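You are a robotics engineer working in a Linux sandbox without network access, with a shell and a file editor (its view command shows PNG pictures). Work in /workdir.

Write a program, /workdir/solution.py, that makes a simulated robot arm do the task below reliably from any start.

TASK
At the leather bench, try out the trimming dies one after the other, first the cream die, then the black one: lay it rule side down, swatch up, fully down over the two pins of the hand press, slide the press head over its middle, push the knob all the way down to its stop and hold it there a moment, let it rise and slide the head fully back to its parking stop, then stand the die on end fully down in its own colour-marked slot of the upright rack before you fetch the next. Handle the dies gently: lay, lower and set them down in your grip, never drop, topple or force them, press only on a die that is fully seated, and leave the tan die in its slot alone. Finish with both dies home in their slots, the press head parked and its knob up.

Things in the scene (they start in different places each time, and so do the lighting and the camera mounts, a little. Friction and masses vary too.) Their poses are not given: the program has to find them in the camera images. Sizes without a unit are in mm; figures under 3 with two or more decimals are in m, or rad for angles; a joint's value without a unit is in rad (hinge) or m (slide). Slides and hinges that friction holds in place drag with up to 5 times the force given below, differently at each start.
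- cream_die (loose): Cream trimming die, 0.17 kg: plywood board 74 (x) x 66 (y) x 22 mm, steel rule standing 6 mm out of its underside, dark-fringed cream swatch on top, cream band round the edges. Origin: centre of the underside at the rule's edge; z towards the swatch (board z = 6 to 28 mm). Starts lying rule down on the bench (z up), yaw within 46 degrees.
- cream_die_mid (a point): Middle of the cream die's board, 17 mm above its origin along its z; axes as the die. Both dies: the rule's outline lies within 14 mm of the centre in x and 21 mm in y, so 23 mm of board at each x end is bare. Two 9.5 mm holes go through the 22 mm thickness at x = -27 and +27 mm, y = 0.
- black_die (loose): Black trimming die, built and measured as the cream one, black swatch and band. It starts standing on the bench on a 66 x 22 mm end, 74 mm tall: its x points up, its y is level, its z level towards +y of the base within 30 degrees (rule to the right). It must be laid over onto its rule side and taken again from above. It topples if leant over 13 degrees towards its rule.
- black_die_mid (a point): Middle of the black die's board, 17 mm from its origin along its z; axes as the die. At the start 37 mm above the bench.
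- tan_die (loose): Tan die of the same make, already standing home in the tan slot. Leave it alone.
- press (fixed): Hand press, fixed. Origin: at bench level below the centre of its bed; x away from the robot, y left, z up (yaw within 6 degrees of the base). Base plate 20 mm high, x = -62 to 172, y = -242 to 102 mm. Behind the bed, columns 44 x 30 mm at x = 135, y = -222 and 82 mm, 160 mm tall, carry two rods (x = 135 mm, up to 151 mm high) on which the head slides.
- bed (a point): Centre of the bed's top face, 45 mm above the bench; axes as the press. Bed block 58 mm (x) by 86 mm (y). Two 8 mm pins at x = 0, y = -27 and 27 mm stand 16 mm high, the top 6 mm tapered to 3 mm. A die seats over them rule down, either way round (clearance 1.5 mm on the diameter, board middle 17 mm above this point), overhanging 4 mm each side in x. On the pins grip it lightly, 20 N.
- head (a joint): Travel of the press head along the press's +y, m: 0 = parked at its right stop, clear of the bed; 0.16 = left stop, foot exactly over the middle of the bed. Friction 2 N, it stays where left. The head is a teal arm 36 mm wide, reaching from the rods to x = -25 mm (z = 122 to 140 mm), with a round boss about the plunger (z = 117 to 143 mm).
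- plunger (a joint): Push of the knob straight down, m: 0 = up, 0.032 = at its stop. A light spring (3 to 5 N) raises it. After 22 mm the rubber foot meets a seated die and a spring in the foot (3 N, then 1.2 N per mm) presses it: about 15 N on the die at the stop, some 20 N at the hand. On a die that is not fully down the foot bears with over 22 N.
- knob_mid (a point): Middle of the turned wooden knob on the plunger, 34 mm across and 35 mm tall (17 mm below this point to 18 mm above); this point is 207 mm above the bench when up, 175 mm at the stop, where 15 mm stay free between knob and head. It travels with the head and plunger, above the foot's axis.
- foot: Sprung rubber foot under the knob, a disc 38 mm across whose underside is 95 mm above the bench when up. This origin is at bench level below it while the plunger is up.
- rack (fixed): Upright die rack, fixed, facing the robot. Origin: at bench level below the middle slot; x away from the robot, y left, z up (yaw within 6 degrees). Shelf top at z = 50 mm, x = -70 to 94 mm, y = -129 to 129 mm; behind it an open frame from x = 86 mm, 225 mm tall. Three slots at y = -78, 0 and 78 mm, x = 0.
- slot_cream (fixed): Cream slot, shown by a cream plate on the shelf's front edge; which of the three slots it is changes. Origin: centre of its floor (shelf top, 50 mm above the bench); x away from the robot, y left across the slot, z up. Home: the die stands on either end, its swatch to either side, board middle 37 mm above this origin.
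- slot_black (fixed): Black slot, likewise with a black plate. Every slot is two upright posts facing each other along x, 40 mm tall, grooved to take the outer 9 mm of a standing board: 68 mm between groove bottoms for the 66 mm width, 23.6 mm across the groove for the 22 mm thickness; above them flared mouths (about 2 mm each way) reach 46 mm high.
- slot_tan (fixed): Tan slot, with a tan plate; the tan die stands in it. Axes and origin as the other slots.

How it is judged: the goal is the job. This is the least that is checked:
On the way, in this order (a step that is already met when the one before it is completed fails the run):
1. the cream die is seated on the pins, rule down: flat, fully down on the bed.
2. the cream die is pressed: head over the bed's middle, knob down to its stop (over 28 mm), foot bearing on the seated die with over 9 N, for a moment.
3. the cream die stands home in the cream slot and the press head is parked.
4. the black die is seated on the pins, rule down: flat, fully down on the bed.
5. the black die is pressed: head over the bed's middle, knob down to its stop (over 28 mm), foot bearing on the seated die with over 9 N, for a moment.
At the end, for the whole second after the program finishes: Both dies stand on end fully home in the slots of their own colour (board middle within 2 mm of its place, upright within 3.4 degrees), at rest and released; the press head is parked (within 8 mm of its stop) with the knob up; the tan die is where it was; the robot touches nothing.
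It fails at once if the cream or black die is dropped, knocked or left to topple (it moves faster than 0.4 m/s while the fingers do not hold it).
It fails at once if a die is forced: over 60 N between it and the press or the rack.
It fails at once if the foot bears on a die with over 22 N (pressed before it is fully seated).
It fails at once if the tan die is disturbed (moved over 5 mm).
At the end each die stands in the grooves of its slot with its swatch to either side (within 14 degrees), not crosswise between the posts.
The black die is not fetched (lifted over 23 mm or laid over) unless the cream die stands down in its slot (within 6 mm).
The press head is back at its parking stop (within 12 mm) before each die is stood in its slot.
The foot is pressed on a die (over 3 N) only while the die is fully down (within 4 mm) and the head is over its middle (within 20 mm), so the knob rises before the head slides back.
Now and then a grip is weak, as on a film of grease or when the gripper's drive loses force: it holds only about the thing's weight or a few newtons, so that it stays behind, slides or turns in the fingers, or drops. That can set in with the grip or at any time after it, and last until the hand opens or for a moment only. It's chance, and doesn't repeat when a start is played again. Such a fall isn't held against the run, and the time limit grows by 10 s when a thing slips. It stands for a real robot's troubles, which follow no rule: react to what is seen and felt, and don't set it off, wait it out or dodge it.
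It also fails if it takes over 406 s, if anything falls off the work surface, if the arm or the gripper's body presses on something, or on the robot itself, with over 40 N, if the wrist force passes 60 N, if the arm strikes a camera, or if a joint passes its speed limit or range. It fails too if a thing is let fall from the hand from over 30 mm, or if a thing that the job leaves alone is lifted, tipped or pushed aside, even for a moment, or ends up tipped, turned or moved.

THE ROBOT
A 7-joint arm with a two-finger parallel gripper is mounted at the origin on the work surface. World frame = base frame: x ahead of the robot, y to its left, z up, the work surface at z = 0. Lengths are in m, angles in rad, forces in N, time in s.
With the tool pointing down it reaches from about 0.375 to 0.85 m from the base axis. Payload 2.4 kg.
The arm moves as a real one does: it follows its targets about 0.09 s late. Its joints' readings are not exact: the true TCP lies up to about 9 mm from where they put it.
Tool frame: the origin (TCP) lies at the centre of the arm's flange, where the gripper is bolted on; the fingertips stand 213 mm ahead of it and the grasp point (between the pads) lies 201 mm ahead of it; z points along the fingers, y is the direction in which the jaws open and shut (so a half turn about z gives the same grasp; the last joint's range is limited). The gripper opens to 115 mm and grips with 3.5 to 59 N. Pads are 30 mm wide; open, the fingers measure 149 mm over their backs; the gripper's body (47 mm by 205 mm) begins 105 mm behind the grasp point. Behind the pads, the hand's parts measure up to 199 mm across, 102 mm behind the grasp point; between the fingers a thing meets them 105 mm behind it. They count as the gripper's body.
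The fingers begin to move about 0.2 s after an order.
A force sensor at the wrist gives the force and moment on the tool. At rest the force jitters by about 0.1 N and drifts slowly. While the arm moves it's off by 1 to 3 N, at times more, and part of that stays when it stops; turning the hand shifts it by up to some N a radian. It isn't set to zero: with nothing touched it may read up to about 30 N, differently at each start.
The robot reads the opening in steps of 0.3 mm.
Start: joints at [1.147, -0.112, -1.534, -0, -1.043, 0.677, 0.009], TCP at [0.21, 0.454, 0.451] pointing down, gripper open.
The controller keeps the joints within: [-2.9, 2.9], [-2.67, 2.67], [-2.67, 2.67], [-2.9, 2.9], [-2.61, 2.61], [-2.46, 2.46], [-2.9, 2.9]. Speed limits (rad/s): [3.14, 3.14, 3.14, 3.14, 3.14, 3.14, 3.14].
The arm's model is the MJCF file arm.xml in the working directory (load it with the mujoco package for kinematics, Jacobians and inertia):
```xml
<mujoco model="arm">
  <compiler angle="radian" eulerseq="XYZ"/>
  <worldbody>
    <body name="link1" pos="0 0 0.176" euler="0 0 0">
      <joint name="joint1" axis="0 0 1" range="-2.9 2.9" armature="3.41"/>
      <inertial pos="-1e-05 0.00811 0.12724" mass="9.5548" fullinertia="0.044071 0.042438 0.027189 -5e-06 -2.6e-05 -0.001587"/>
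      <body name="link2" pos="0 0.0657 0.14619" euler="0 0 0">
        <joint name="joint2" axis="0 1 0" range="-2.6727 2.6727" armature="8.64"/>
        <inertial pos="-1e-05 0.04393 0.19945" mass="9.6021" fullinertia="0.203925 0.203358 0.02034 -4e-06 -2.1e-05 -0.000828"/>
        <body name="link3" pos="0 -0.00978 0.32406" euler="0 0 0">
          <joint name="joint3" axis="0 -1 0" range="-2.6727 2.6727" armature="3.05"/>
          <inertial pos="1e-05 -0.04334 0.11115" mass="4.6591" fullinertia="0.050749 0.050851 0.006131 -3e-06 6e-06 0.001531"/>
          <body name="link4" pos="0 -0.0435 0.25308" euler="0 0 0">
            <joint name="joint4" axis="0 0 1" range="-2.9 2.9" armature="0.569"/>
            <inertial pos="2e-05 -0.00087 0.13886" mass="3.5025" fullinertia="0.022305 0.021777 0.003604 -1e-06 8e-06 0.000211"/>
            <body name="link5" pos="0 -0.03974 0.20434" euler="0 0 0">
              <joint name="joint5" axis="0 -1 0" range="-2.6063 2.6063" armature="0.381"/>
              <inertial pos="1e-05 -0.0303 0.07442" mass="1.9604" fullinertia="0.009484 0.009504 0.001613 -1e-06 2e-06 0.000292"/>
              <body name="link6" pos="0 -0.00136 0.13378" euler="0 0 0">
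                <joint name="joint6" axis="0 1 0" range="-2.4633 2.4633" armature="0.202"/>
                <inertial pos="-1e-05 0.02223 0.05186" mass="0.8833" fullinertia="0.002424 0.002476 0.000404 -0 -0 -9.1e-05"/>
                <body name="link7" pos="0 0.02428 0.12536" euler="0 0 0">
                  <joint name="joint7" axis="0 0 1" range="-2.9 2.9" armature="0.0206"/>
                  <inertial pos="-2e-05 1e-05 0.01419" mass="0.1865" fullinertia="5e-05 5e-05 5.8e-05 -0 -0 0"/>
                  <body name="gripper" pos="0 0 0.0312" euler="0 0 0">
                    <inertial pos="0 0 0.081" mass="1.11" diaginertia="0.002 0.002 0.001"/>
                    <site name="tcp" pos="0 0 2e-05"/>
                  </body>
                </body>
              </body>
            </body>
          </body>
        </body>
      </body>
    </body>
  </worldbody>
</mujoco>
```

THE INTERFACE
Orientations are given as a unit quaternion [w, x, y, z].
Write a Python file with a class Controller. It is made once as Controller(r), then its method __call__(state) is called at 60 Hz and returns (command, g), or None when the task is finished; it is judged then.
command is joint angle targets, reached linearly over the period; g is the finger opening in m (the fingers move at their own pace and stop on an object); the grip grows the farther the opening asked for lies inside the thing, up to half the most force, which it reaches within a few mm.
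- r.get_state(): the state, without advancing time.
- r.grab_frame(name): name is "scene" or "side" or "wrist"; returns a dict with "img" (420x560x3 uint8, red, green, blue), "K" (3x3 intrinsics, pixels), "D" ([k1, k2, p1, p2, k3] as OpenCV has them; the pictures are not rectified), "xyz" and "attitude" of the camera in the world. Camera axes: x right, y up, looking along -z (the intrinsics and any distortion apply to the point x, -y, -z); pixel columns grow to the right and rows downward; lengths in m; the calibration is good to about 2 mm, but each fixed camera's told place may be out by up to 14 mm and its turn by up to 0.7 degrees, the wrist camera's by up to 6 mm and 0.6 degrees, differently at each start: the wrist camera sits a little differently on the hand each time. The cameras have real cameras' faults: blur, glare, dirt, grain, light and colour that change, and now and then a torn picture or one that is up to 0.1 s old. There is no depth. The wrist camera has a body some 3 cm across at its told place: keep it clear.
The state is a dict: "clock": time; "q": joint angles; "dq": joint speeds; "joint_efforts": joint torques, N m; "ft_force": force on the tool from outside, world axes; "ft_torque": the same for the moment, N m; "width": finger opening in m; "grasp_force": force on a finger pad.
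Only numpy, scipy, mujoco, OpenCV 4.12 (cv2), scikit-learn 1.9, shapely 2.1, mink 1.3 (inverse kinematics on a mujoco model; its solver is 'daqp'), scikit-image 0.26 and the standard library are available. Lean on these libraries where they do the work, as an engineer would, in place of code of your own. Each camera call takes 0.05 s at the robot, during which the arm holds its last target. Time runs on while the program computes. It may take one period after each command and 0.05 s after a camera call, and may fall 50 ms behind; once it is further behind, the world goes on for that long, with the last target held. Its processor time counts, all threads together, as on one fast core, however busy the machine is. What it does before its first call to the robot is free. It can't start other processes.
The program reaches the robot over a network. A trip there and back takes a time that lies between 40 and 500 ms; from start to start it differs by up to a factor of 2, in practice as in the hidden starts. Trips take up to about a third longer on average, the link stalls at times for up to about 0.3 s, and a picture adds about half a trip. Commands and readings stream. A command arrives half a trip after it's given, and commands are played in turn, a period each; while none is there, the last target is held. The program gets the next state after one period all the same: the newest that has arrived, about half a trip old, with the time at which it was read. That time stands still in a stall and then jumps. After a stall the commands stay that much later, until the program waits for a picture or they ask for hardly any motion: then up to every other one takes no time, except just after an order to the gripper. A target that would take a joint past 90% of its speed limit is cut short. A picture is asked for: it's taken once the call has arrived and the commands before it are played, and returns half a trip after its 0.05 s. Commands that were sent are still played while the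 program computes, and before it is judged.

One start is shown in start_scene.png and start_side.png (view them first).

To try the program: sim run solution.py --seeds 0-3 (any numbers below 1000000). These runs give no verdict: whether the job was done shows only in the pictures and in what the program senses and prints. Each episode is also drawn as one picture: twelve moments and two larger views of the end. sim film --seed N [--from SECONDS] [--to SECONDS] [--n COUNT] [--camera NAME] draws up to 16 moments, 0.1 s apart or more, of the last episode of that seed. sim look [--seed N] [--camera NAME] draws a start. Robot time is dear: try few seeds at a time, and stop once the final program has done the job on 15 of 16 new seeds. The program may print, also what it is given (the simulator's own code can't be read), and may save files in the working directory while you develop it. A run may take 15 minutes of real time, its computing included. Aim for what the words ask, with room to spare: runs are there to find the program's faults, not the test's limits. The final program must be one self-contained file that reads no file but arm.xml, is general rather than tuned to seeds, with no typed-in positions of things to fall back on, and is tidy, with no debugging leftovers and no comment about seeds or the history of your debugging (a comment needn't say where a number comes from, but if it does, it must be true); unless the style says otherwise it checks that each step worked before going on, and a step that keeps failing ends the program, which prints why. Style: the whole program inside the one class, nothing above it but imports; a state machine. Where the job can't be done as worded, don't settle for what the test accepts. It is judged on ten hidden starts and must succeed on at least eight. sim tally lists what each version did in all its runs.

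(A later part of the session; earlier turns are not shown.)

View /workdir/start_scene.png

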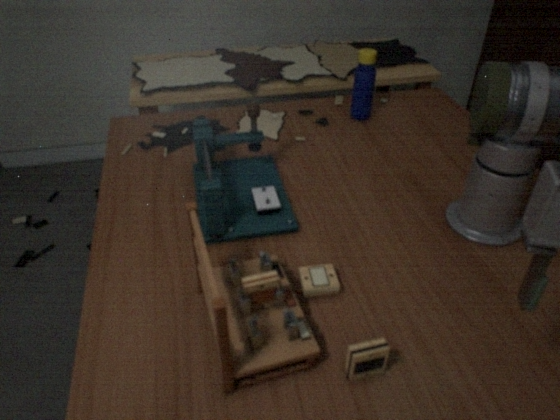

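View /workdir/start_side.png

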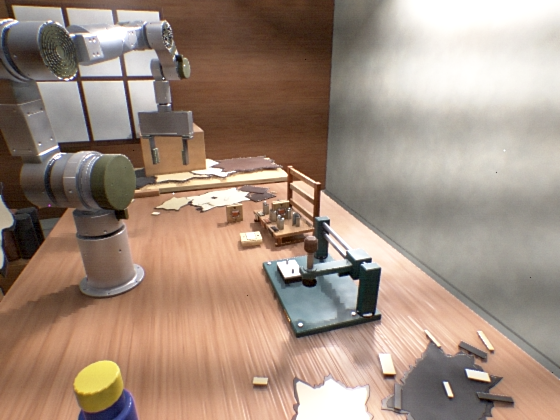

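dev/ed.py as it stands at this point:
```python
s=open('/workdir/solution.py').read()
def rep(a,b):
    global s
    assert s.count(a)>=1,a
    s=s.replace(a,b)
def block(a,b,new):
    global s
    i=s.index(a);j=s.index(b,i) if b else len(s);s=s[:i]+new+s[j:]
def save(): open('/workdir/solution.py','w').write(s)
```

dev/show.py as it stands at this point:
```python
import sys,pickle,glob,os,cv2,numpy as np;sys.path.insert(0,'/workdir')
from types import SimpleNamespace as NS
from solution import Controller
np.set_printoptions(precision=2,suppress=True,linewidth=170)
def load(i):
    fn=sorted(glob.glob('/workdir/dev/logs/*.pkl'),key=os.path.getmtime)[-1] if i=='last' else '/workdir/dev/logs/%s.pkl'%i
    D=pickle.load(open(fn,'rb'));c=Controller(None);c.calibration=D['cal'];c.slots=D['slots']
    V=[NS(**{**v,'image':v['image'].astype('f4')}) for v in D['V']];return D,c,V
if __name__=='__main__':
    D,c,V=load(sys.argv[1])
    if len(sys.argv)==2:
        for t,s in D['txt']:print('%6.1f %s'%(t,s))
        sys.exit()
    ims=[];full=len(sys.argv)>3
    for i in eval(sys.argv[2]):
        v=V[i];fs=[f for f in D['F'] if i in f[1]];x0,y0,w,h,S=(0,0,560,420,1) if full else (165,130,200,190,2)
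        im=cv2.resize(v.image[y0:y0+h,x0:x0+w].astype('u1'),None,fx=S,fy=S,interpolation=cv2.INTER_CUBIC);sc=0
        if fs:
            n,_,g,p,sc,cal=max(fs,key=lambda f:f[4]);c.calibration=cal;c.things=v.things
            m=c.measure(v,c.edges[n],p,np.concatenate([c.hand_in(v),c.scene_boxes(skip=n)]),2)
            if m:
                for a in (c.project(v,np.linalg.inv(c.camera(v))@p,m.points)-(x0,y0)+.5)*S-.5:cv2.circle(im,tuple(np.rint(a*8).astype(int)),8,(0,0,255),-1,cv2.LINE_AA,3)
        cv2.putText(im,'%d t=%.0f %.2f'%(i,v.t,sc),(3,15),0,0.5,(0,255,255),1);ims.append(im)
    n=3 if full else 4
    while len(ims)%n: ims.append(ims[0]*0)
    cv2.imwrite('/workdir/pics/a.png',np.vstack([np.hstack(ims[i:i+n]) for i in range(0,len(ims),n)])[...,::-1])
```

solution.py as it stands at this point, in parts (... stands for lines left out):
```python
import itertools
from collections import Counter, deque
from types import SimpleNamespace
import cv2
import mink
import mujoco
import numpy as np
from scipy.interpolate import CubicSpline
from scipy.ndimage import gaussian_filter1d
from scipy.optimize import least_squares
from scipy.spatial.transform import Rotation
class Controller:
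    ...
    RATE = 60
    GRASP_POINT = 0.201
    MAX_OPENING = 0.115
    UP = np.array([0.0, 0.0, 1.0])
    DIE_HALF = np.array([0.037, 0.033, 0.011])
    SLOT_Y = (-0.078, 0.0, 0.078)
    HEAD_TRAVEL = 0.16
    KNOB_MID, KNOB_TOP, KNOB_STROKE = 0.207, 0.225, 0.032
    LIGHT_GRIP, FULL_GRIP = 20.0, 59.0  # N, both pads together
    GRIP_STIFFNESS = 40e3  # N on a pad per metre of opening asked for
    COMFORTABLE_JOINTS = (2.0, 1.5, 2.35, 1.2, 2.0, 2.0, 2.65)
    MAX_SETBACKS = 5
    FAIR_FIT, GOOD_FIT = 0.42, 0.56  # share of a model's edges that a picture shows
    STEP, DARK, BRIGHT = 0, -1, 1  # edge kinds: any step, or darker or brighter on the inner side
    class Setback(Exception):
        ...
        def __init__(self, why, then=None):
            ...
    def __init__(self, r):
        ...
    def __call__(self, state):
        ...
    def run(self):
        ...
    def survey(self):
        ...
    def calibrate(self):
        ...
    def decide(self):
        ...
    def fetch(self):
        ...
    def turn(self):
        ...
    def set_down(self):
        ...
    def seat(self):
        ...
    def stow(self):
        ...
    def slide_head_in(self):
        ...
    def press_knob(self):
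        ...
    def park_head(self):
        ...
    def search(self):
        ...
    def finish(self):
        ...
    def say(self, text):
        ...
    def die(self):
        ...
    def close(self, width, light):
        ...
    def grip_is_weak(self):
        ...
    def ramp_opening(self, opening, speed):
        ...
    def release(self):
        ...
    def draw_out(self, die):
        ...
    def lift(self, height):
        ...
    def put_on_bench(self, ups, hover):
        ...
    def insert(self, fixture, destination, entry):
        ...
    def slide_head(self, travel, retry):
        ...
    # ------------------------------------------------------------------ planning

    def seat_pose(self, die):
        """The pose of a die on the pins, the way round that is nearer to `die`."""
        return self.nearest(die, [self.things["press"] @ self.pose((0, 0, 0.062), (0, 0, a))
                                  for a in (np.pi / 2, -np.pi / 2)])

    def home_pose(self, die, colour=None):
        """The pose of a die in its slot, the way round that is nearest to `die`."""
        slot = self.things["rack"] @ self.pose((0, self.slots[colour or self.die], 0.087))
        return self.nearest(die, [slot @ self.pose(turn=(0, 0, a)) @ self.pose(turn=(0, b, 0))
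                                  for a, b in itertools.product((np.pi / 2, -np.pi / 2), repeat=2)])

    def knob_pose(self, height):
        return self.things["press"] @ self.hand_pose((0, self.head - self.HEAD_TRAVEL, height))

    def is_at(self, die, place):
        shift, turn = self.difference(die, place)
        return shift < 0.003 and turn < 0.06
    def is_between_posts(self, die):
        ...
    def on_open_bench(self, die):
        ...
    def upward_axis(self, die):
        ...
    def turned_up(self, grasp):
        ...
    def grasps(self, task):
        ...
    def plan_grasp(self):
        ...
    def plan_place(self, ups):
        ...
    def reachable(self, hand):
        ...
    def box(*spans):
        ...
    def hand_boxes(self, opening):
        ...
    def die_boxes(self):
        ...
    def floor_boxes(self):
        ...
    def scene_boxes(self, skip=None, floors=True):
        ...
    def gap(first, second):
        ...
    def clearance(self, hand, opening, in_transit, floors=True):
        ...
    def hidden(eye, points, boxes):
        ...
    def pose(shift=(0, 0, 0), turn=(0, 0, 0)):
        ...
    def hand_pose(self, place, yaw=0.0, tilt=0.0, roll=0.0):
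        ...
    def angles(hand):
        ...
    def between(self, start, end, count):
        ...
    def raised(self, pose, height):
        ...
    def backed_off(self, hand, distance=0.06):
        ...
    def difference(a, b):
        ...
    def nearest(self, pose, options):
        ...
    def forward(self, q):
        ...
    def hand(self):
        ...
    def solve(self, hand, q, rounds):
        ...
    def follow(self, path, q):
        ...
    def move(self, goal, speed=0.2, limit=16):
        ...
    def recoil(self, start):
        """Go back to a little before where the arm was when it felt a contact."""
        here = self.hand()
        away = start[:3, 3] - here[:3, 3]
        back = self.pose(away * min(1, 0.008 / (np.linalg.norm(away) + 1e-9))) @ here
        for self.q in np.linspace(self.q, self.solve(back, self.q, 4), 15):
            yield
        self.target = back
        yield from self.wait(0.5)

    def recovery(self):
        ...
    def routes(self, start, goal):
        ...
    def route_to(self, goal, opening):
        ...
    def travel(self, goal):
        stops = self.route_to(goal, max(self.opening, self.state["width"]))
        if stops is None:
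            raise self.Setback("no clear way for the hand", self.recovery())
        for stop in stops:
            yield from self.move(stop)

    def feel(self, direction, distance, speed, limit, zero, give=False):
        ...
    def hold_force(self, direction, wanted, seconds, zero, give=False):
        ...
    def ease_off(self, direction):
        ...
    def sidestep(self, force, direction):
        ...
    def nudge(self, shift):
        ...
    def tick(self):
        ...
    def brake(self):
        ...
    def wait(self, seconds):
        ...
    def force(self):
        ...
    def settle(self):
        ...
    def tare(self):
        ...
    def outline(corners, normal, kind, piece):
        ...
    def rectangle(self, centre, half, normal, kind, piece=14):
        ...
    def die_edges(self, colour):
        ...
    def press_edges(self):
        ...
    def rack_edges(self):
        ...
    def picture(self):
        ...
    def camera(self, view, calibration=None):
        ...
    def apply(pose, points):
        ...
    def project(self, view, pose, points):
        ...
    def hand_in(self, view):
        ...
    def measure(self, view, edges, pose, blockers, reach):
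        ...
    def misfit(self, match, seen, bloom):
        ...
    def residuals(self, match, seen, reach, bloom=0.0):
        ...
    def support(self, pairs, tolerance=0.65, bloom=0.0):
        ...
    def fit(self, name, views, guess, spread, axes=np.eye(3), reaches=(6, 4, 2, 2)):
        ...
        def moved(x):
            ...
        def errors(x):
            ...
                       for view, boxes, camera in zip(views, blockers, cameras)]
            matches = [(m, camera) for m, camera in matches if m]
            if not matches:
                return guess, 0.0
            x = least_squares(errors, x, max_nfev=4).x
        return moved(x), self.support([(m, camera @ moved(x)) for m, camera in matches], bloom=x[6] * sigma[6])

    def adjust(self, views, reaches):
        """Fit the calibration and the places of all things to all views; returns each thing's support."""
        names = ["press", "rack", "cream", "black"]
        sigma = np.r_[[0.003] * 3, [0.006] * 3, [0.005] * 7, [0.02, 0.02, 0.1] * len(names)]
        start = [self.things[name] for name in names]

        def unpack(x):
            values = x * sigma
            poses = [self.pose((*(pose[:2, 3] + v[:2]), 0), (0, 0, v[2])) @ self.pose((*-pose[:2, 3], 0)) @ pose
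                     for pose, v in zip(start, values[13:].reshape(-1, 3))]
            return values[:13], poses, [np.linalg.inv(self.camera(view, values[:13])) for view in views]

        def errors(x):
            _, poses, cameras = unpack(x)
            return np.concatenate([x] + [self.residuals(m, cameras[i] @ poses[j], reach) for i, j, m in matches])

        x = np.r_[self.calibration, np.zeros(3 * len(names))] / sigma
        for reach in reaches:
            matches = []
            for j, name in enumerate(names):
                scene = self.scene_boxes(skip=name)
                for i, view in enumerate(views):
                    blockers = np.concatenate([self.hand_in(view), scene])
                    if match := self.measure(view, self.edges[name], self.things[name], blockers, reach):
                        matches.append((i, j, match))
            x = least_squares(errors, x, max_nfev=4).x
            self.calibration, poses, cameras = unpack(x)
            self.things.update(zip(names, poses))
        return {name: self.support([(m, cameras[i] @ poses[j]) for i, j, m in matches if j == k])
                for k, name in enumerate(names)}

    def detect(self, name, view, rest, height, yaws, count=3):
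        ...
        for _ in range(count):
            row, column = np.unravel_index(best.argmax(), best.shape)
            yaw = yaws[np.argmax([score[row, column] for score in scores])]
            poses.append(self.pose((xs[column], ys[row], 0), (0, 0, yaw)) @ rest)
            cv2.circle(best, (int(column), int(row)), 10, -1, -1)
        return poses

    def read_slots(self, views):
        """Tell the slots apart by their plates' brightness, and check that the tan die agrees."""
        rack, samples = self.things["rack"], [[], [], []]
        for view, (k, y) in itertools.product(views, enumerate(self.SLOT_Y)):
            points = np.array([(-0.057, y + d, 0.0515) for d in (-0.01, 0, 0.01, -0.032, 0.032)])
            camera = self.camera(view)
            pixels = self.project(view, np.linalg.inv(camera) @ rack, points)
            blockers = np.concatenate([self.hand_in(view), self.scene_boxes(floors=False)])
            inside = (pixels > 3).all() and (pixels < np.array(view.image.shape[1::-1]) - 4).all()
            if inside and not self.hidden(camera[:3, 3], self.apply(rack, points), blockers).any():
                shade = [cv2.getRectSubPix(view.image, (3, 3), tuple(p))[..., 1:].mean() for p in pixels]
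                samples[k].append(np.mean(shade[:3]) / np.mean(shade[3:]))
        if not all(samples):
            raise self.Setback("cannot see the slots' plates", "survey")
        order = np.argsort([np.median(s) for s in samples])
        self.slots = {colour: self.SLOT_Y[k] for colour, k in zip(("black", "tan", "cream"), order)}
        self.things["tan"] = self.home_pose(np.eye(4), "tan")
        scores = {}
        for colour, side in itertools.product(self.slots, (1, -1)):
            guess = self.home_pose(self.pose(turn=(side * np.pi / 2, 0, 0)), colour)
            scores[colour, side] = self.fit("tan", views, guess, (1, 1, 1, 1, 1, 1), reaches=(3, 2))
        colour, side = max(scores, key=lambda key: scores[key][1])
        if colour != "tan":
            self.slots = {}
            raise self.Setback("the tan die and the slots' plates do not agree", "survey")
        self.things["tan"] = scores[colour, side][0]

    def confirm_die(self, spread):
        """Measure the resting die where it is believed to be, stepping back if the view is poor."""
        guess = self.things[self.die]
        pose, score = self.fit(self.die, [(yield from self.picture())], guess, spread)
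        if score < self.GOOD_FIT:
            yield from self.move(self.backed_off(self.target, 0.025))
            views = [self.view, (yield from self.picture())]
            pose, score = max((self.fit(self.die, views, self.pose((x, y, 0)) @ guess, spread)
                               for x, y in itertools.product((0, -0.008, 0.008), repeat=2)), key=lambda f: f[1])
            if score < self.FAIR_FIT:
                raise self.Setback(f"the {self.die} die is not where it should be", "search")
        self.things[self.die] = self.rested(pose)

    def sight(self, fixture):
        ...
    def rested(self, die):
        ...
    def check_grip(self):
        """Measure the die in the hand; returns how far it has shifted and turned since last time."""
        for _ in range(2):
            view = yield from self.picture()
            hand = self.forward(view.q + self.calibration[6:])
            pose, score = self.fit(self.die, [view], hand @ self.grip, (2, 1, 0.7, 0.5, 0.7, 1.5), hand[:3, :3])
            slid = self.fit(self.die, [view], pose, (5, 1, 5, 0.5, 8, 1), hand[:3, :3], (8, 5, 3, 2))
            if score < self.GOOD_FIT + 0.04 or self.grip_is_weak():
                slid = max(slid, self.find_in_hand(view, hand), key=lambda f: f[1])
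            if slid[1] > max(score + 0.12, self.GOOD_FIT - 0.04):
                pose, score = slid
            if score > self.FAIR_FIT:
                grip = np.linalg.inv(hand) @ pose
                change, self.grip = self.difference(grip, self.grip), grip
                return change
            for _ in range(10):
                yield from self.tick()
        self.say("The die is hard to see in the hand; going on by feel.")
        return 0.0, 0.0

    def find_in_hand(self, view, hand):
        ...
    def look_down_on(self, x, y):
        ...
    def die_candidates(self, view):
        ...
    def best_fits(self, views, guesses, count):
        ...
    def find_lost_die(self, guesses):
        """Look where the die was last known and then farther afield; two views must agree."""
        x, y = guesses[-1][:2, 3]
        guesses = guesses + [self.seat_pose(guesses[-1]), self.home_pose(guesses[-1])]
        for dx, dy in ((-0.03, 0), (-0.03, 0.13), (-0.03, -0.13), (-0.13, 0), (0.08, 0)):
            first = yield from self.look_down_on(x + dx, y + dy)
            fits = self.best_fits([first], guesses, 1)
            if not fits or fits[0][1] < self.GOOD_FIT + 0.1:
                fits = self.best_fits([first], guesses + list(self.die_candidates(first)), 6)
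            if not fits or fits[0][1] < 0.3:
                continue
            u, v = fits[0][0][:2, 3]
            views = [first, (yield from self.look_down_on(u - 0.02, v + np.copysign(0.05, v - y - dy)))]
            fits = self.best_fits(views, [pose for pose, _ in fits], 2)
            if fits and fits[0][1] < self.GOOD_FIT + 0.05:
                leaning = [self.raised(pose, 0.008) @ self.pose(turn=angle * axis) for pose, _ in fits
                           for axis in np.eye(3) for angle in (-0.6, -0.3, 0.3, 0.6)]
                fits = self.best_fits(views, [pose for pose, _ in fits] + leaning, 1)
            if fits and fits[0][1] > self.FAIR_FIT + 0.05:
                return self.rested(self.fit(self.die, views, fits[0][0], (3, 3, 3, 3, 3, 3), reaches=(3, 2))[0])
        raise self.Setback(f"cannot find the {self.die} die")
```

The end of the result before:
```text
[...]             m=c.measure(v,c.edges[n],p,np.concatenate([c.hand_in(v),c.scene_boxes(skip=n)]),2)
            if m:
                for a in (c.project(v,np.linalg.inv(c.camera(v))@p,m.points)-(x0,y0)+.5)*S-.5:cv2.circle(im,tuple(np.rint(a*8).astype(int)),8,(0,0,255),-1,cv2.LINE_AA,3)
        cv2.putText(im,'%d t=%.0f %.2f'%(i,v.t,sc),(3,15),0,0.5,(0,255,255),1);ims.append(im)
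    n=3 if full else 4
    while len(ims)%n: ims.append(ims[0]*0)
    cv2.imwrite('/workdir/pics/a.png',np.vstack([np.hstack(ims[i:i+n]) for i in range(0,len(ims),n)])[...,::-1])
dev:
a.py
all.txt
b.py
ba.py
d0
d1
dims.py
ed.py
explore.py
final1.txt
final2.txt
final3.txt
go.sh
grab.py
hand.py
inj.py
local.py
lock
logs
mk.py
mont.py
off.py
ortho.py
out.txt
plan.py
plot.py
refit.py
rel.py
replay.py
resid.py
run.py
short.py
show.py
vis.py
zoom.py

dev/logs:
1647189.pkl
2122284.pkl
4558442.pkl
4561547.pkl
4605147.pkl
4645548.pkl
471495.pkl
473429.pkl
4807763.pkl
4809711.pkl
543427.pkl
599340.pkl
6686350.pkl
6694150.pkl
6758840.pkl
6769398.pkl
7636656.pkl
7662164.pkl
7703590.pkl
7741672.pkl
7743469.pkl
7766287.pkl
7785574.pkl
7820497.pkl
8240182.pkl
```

```bash
cd /workdir && cp solution.py dev/v_0d94.py && cat dev/mk.py && python - <<'E'
import sys;sys.path.insert(0,'dev');from ed import *
block('    def read_slots(self, views):','    def confirm_die(self, spread):','''    def read_slots(self, views):
        """Find the slot that holds the tan die, and tell the other two apart by their plates."""
        fits = []
        for y, side in itertools.product(self.SLOT_Y, (1, -1)):
            self.things["tan"] = self.nearest(self.pose(turn=(side * np.pi / 2, 0, 0)), self.slot_poses(y))
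            fits.append((*self.fit("tan", views, self.things["tan"], (1, 1, 1, 1, 1, 1), reaches=(3, 2)), y))
        self.things["tan"], score, tan = max(fits, key=lambda f: f[1])
        if score < self.FAIR_FIT:
            raise self.Setback("cannot find the tan die", "survey")
        (dark, black), (bright, cream) = sorted((self.plate_shade(views, y), y) for y in self.SLOT_Y if y != tan)
        if bright < 1.3 * dark:
            raise self.Setback("cannot tell the cream slot from the black one", "survey")
        self.slots = {"cream": cream, "black": black}

    def plate_shade(self, views, y):
        """The brightness of a slot's plate, over the views that show it."""
        points = self.apply(self.things["rack"], np.array([(-0.057, y + d, 0.0515) for d in (-0.012, 0, 0.012)]))
        shades = []
        for view in views:
            camera = self.camera(view)
            pixels = self.project(view, np.linalg.inv(camera), points)
            blockers = np.concatenate([self.hand_in(view), self.scene_boxes(floors=False)])
            inside = (pixels > 3).all() and (pixels < np.array(view.image.shape[1::-1]) - 4).all()
            if inside and not self.hidden(camera[:3, 3], points, blockers).any():
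                shades += [cv2.getRectSubPix(view.image, (3, 3), tuple(p)).mean() for p in pixels]
        if not shades:
            raise self.Setback("cannot see the slots' plates", "survey")
        return np.median(shades)

''')
block('    def home_pose(self, die, colour=None):','    def knob_pose','''    def slot_poses(self, y):
        """The four ways in which a die can stand in the slot at this y of the rack."""
        slot = self.things["rack"] @ self.pose((0, y, 0.087))
        return [slot @ self.pose(turn=(0, 0, a)) @ self.pose(turn=(0, b, 0))
                for a, b in itertools.product((np.pi / 2, -np.pi / 2), repeat=2)]

    def home_pose(self, die):
        """The pose of the current die in its slot, the way round that is nearest to `die`."""
        return self.nearest(die, self.slot_poses(self.slots[self.die]))

''')
rep('''    def adjust(self, views, reaches):''','''    def refine_die(self, views, guess, spread, axes=np.eye(3)):
        """The best of a wide and a narrow fit, as the wide one can take the wrong of two close edges."""
        return max((self.fit(self.die, views, guess, spread, axes, reaches) for reaches in ((6, 4, 2, 2), (2, 2, 2))),
                   key=lambda f: f[1])

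    def adjust(self, views, reaches):''')
rep('''pose, score = self.fit(self.die, [(yield from self.picture())], guess, spread)''','''pose, score = self.refine_die([(yield from self.picture())], guess, spread)''')
rep('''pose, score = self.fit(self.die, [view], hand @ self.grip, (2, 1, 0.7, 0.5, 0.7, 1.5), hand[:3, :3])''','''pose, score = self.refine_die([view], hand @ self.grip, (2, 1, 0.7, 0.5, 0.7, 1.5), hand[:3, :3])''')
rep('''                return self.rested(self.fit(self.die, views, fits[0][0], (3, 3, 3, 3, 3, 3), reaches=(3, 2))[0])
''','''                starts = [self.pose(shift) @ fits[0][0] for shift in np.vstack([np.eye(3)[:2], -np.eye(3)]) * 0.004]
                fits = [self.fit(self.die, views, start, (3, 3, 3, 3, 3, 3), reaches=(3, 2, 2))
                        for start in [fits[0][0], *starts]]
                return self.rested(max(fits, key=lambda f: f[1])[0])
''')
save()
E
cat > dev/t1.py <<'E'
import sys,glob,os,time;sys.path.insert(0,'dev')
from show import *
for f in sorted(glob.glob('dev/logs/*.pkl')):
    i=os.path.basename(f)[:-4]
    try: D,c,V=load(i)
    except Exception as e: print(i,'load',e);continue
    if len(V)<11: print(i,'few');continue
    old=dict(c.slots); 
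    src=V[11].things if len(V)>11 else None
    if src is None: continue
    F=[x for x in D['F'] if x[0]=='tan']
    if F: c.calibration=F[0][5]
    c.things={k:v for k,v in src.items() if k!='tan'}
    if 'rack' not in c.things: print(i,list(src));continue
    try:
        c.read_slots(V[:11]); print(i,c.slots,all(old.get(k)==v for k,v in c.slots.items()),[round(float(c.plate_shade(V[:11],y))) for y in (c.slots['black'],c.slots['cream'])])
    except Exception as e: print(i,'EXC',repr(e))
E
OMP_NUM_THREADS=1 python dev/t1.py
```

```text
# builds dev/run.py = solution + logging wrapper
import sys
src=open('/workdir/solution.py').read().replace('class Controller:','class Base:')
src+='''

import pickle, os, time, traceback
class Controller(Base):
    def __init__(s,r):
        super().__init__(r); s.L=[]; s.V=[]; s.F=[]; s.txt=[]; s.quiet=False; s.id=str(time.time_ns()//1000%10**7); print('id',s.id)
    def say(s,t): s.txt.append((s.state['clock'],t)); super().say(t)
    def note(s,t): s.txt.append((s.state['clock'],'    '+t))
    def dump(s):
        d=dict(L=s.L,V=s.V,F=s.F,txt=s.txt,cal=s.calibration,things=s.things,slots=s.slots)
        os.makedirs('/workdir/dev/logs',exist_ok=True); pickle.dump(d,open('/workdir/dev/logs/%s.pkl'%s.id,'wb'))
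    def __call__(s,st):
        try: o=super().__call__(st)
        except Exception: print(traceback.format_exc()); o=None
        s.L.append(np.r_[st['clock'],st['q'],s.q,st['ft_force'],st['width'],st['grasp_force'],s.opening,s.hand()[:3,3],s.target[:3,3]])
        if o is None or (len(s.L)%1200==0 and DUMP): s.dump()
        return o
    def picture(s):
        v=yield from super().picture(); v.i=len(s.V)
        s.V.append(dict(image=v.image.astype('u1'),K=v.K,q=v.q,mount=v.mount,width=v.width,t=s.state['clock'],grip=s.grip,things=dict(s.things),die=s.die,head=s.head)); return v
    def fit(s,name,views,guess,*a,**k):
        p,sc=super().fit(name,views,guess,*a,**k); s.F.append((name,[v.i for v in views],guess,p,sc,s.calibration)); return p,sc
    def adjust(s,*a):
        r=super().adjust(*a); s.note('adjust %s %s'%({k:round(float(v),2) for k,v in r.items()},np.round(s.calibration*1e3,1).tolist())); return r
    def confirm_die(s,*a):
        b=s.things[s.die]
        try: yield from super().confirm_die(*a)
        finally: f=s.F[-1]; s.note('confirm v%d %.2f d=%s turn %.1f'%(f[1][0],f[4],np.round((f[3]-b)[:3,3]*1e3,1),np.degrees(s.difference(f[3],b)[1])))
    def check_grip(s):
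        b=s.grip; n=len(s.F)
        try: r=yield from super().check_grip()
        finally: s.note('grip v%d %s d=%s rot %s F=%.1f w=%.1f g=%.1f'%(s.F[-1][1][0],[round(float(f[4]),2) for f in s.F[n:n+2]]+[len(s.F)-n],np.round((s.grip-b)[:3,3]*1e3,1),np.round(np.degrees(Rotation.from_matrix(s.grip[:3,:3]@b[:3,:3].T).as_rotvec()),1),s.state['grasp_force'],s.state['width']*1e3,s.opening*1e3))
        return r
    def decide(s):
        r=yield from super().decide(); s.note('decide %s %s %s'%(s.die,r,s.task)); return r
DUMP=True
'''
if len(sys.argv)>1: src+=open(sys.argv[1]).read()
open('/workdir/dev/run.py','w').write(src)
1647189 {'cream': 0.078, 'black': 0.0} True [156, 255]
2122284 {'cream': 0.078, 'black': 0.0} True [158, 255]
4558442 {'cream': 0.078, 'black': 0.0} True [81, 214]
4561547 {'cream': 0.078, 'black': 0.0} True [96, 243]
4605147 {'cream': 0.0, 'black': 0.078} True [36, 155]
4645548 {'cream': 0.0, 'black': 0.078} True [65, 190]
471495 {'cream': -0.078, 'black': 0.078} True [57, 224]
473429 {'cream': 0.078, 'black': -0.078} True [52, 171]
4809711 {'cream': -0.078, 'black': 0.0} True [25, 109]
543427 {'cream': 0.0, 'black': 0.078} True [103, 234]
599340 {'cream': 0.0, 'black': -0.078} True [48, 177]
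6686350 {'cream': 0.0, 'black': 0.078} True [36, 155]
6694150 {'cream': 0.078, 'black': 0.0} True [81, 214]
6758840 {'cream': 0.078, 'black': 0.0} True [96, 241]
6769398 {'cream': 0.0, 'black': 0.078} True [65, 190]
7636656 {'cream': 0.0, 'black': -0.078} True [48, 179]
7662164 {'cream': -0.078, 'black': 0.078} True [63, 155]
7703590 {'cream': -0.078, 'black': 0.078} True [88, 224]
7741672 {'cream': 0.078, 'black': 0.0} True [91, 231]
7743469 {'cream': -0.078, 'black': 0.0} True [70, 238]
7766287 {'cream': -0.078, 'black': 0.078} True [65, 155]
7785574 {'cream': 0.0, 'black': 0.078} True [38, 118]
7820497 {'cream': 0.0, 'black': -0.078} True [88, 250]
8240182 {'cream': 0.078, 'black': 0.0} True [157, 255]
```

```bash
cd /workdir && cat > dev/t2.py <<'E'
import sys,glob,os,time;sys.path.insert(0,'dev')
from show import *
D,c,V=load('4807763');print(len(V),[t for t in D['txt']][:8])
F=[x for x in D['F'] if x[0]=='tan']; c.calibration=F[-1][5]
c.things={k:v for k,v in D['things'].items() if k!='tan'}
c.read_slots(V[-11:]);print(c.slots,[c.plate_shade(V[-11:],y) for y in c.SLOT_Y])
# compare the wide fit with the two-way fit on single-view die fits
for f in sorted(glob.glob('dev/logs/*.pkl')):
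    i=os.path.basename(f)[:-4]
    D,c,V=load(i); seen=set()
    for n,vi,g,p,sc,cal in D['F']:
        if n not in('cream','black') or len(vi)!=1 or vi[0]<11 or vi[0] in seen: continue
        seen.add(vi[0]); v=V[vi[0]]
        if len(v.things)<5: continue
        c.calibration=cal;c.things=dict(v.things);c.head=v.head;c.to_do=[n]
        if v.grip is not None:
            ax=c.forward(v.q+cal[6:])[:3,:3];sp=(2,1,.7,.5,.7,1.5)
        else: ax=np.eye(3);sp=(2,2,1,1,1,2)
        a=c.fit(n,[v],g,sp,ax);b=c.fit(n,[v],g,sp,ax,(2,2,2))
        d=c.difference(a[0],b[0])
        if d[0]>0.0006 and max(a[1],b[1])>.42: print(i,vi,n,'held' if v.grip is not None else 'rest','wide %.2f narrow %.2f'%(a[1],b[1]),'d %.1f'%(d[0]*1e3),'wide-g %.1f narrow-g %.1f'%(c.difference(a[0],g)[0]*1e3,c.difference(b[0],g)[0]*1e3))
E
OMP_NUM_THREADS=1 python dev/t2.py
```

```text
11 [(6.8167, "    adjust {'press': 0.81, 'rack': 0.72, 'cream': 0.7, 'black': 0.76} [0.0, 0.8, -2.4, -4.1, 0.5, -1.0, 0.2, -6.2, 5.4, -3.5, 1.8, -1.6, -0.7]"), (31.0833, "    adjust {'press': 0.87, 'rack': 0.72, 'cream': 0.73, 'black': 0.84} [-0.1, -1.9, -2.6, -3.6, 0.9, -0.8, 0.1, -6.8, 5.3, -3.3, 3.8, 1.0, -0.8]"), (31.0833, 'calibrate: slots'), (31.0833, "Giving up, as step 'calibrate' does not work: slots")]
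{'cream': -0.078, 'black': 0.0} [np.float32(200.61293), np.float32(57.813335), np.float32(107.99879)]
2122284 [18] cream rest wide 0.52 narrow 0.56 d 1.7 wide-g 2.5 narrow-g 1.5
4561547 [25] cream rest wide 0.73 narrow 0.31 d 7.3 wide-g 7.1 narrow-g 1.3
4645548 [31] cream held wide 0.56 narrow 0.61 d 0.7 wide-g 0.6 narrow-g 0.7
4645548 [33] cream rest wide 0.79 narrow 0.35 d 4.0 wide-g 2.5 narrow-g 1.8
471495 [23] black rest wide 0.78 narrow 0.70 d 1.5 wide-g 1.1 narrow-g 1.3
471495 [37] black held wide 0.65 narrow 0.67 d 0.7 wide-g 0.6 narrow-g 0.4
4809711 [22] cream rest wide 0.68 narrow 0.71 d 4.5 wide-g 3.9 narrow-g 0.8
4809711 [25] cream rest wide 0.66 narrow 0.68 d 4.6 wide-g 2.8 narrow-g 1.8
4809711 [28] cream rest wide 0.77 narrow 0.71 d 0.9 wide-g 3.4 narrow-g 2.6
4809711 [32] cream rest wide 0.68 narrow 0.72 d 4.5 wide-g 4.1 narrow-g 0.6
543427 [22] cream held wide 0.64 narrow 0.52 d 2.4 wide-g 2.8 narrow-g 0.5
6769398 [23] cream rest wide 0.76 narrow 0.40 d 4.1 wide-g 3.8 narrow-g 0.3
7766287 [23] black rest wide 0.64 narrow 0.72 d 1.1 wide-g 0.8 narrow-g 1.4
7766287 [24] black held wide 0.64 narrow 0.62 d 1.0 wide-g 0.9 narrow-g 0.8
7766287 [38] black rest wide 0.70 narrow 0.70 d 1.1 wide-g 2.2 narrow-g 1.1
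7785574 [39] black rest wide 0.78 narrow 0.78 d 1.0 wide-g 1.7 narrow-g 1.7
7785574 [40] black held wide 0.75 narrow 0.73 d 0.9 wide-g 1.6 narrow-g 0.8
```

```bash
cd /workdir && python - <<'E'
import sys;sys.path.insert(0,'dev');from ed import *
block('    def refine_die(self','    def adjust(self','''    def refine_die(self, views, guess, spread, axes=np.eye(3)):
        """A narrow fit, unless a wide one is clearly better: that can take the wrong of two close edges."""
        narrow = self.fit(self.die, views, guess, spread, axes, (2, 2, 2))
        wide = self.fit(self.die, views, guess, spread, axes)
        same_edges = self.difference(narrow[0], wide[0])[0] < 0.002
        return wide if wide[1] > narrow[1] + (0 if same_edges else 0.05) else narrow

''')
rep('''        for self.q in np.linspace(self.q, self.solve(back, self.q, 4), 15):
            yield
''','''        joints = self.solve(back, self.q, 4)
        for self.q in np.linspace(self.q, joints, 15 + int(2 * self.RATE * abs(joints - self.q).max())):
            yield
''')
rep('''        for stop in stops:
            yield from self.move(stop)
''','''        for stop in stops:
            yield from self.move(stop, limit=28)  # a stall of the link jolts the sensor at this speed
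''')
save()
E
awk 'length>120' solution.py; sed -i 's/  # a stall of the link jolts the sensor at this speed/  # the force reading is rough at this speed/' solution.py; grep -n "limit=28" solution.py; sim run solution.py --seeds 112,114 2>&1 | tee dev/re1.txt
```

```text
797:            yield from self.move(stop, limit=28)  # the force reading is rough at this speed
seed 112: ran (269.86 s, 4.05 s of it while the program computed)
  peaks (forces smoothed over 0.04 s; joint_speed as a share of its limit): {'wrist_N': 33.03, 'joint_speed': 0.59}
  printed:
    [ 51.0 s] The die stopped +1.1 mm from fully down.
    [ 66.2 s] Head slid to 160.0 mm.
    [ 75.8 s] Knob pushed 31.2 mm with 33 N.
    [ 88.0 s] Head slid to 0.0 mm.
    [110.3 s] The die met the bench +0.1 mm from the expected height.
    [134.1 s] The die stopped +0.8 mm from fully down.
    [137.0 s] The cream die is home.
    [155.0 s] The die met the bench +1.0 mm from the expected height.
    [181.0 s] The die stopped +0.8 mm from fully down.
    [196.2 s] Head slid to 160.0 mm.
    [205.8 s] Knob pushed 31.1 mm with 32 N.
    [217.3 s] Head slid to 0.0 mm.
    [239.4 s] The die met the bench -0.2 mm from the expected height.
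    [264.6 s] The die stopped +0.8 mm from fully down.
    [267.5 s] The black die is home.
    [268.3 s] Both dies are tried out and home, and the press is parked.
seed 114: ran (278.87 s, 4.08 s of it while the program computed)
  peaks (forces smoothed over 0.04 s; joint_speed as a share of its limit): {'wrist_N': 33.59, 'joint_speed': 0.59}
  printed:
    [ 49.5 s] The die stopped +0.5 mm from fully down.
    [ 64.5 s] Head slid to 160.0 mm.
    [ 74.3 s] Knob pushed 31.2 mm with 33 N.
    [ 86.2 s] Head slid to 0.0 mm.
    [108.8 s] The die met the bench +0.1 mm from the expected height.
    [119.0 s] fetch: no firm grip on the die
    [138.3 s] The die stopped +0.8 mm from fully down.
    [141.3 s] The cream die is home.
    [160.9 s] The die met the bench -0.1 mm from the expected height.
    [188.6 s] The die stopped +0.5 mm from fully down.
    [203.6 s] Head slid to 160.0 mm.
    [213.5 s] Knob pushed 31.3 mm with 33 N.
    [225.2 s] Head slid to 0.0 mm.
    [248.3 s] The die met the bench -0.2 mm from the expected height.
    [273.6 s] The die stopped +0.9 mm from fully down.
    [276.6 s] The black die is home.
    [277.3 s] Both dies are tried out and home, and the press is parked.
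seed 112 drawn, picture: /workdir/pics/film_53_112.png
seed 114 drawn, picture: /workdir/pics/film_53_114.png
2 run
```

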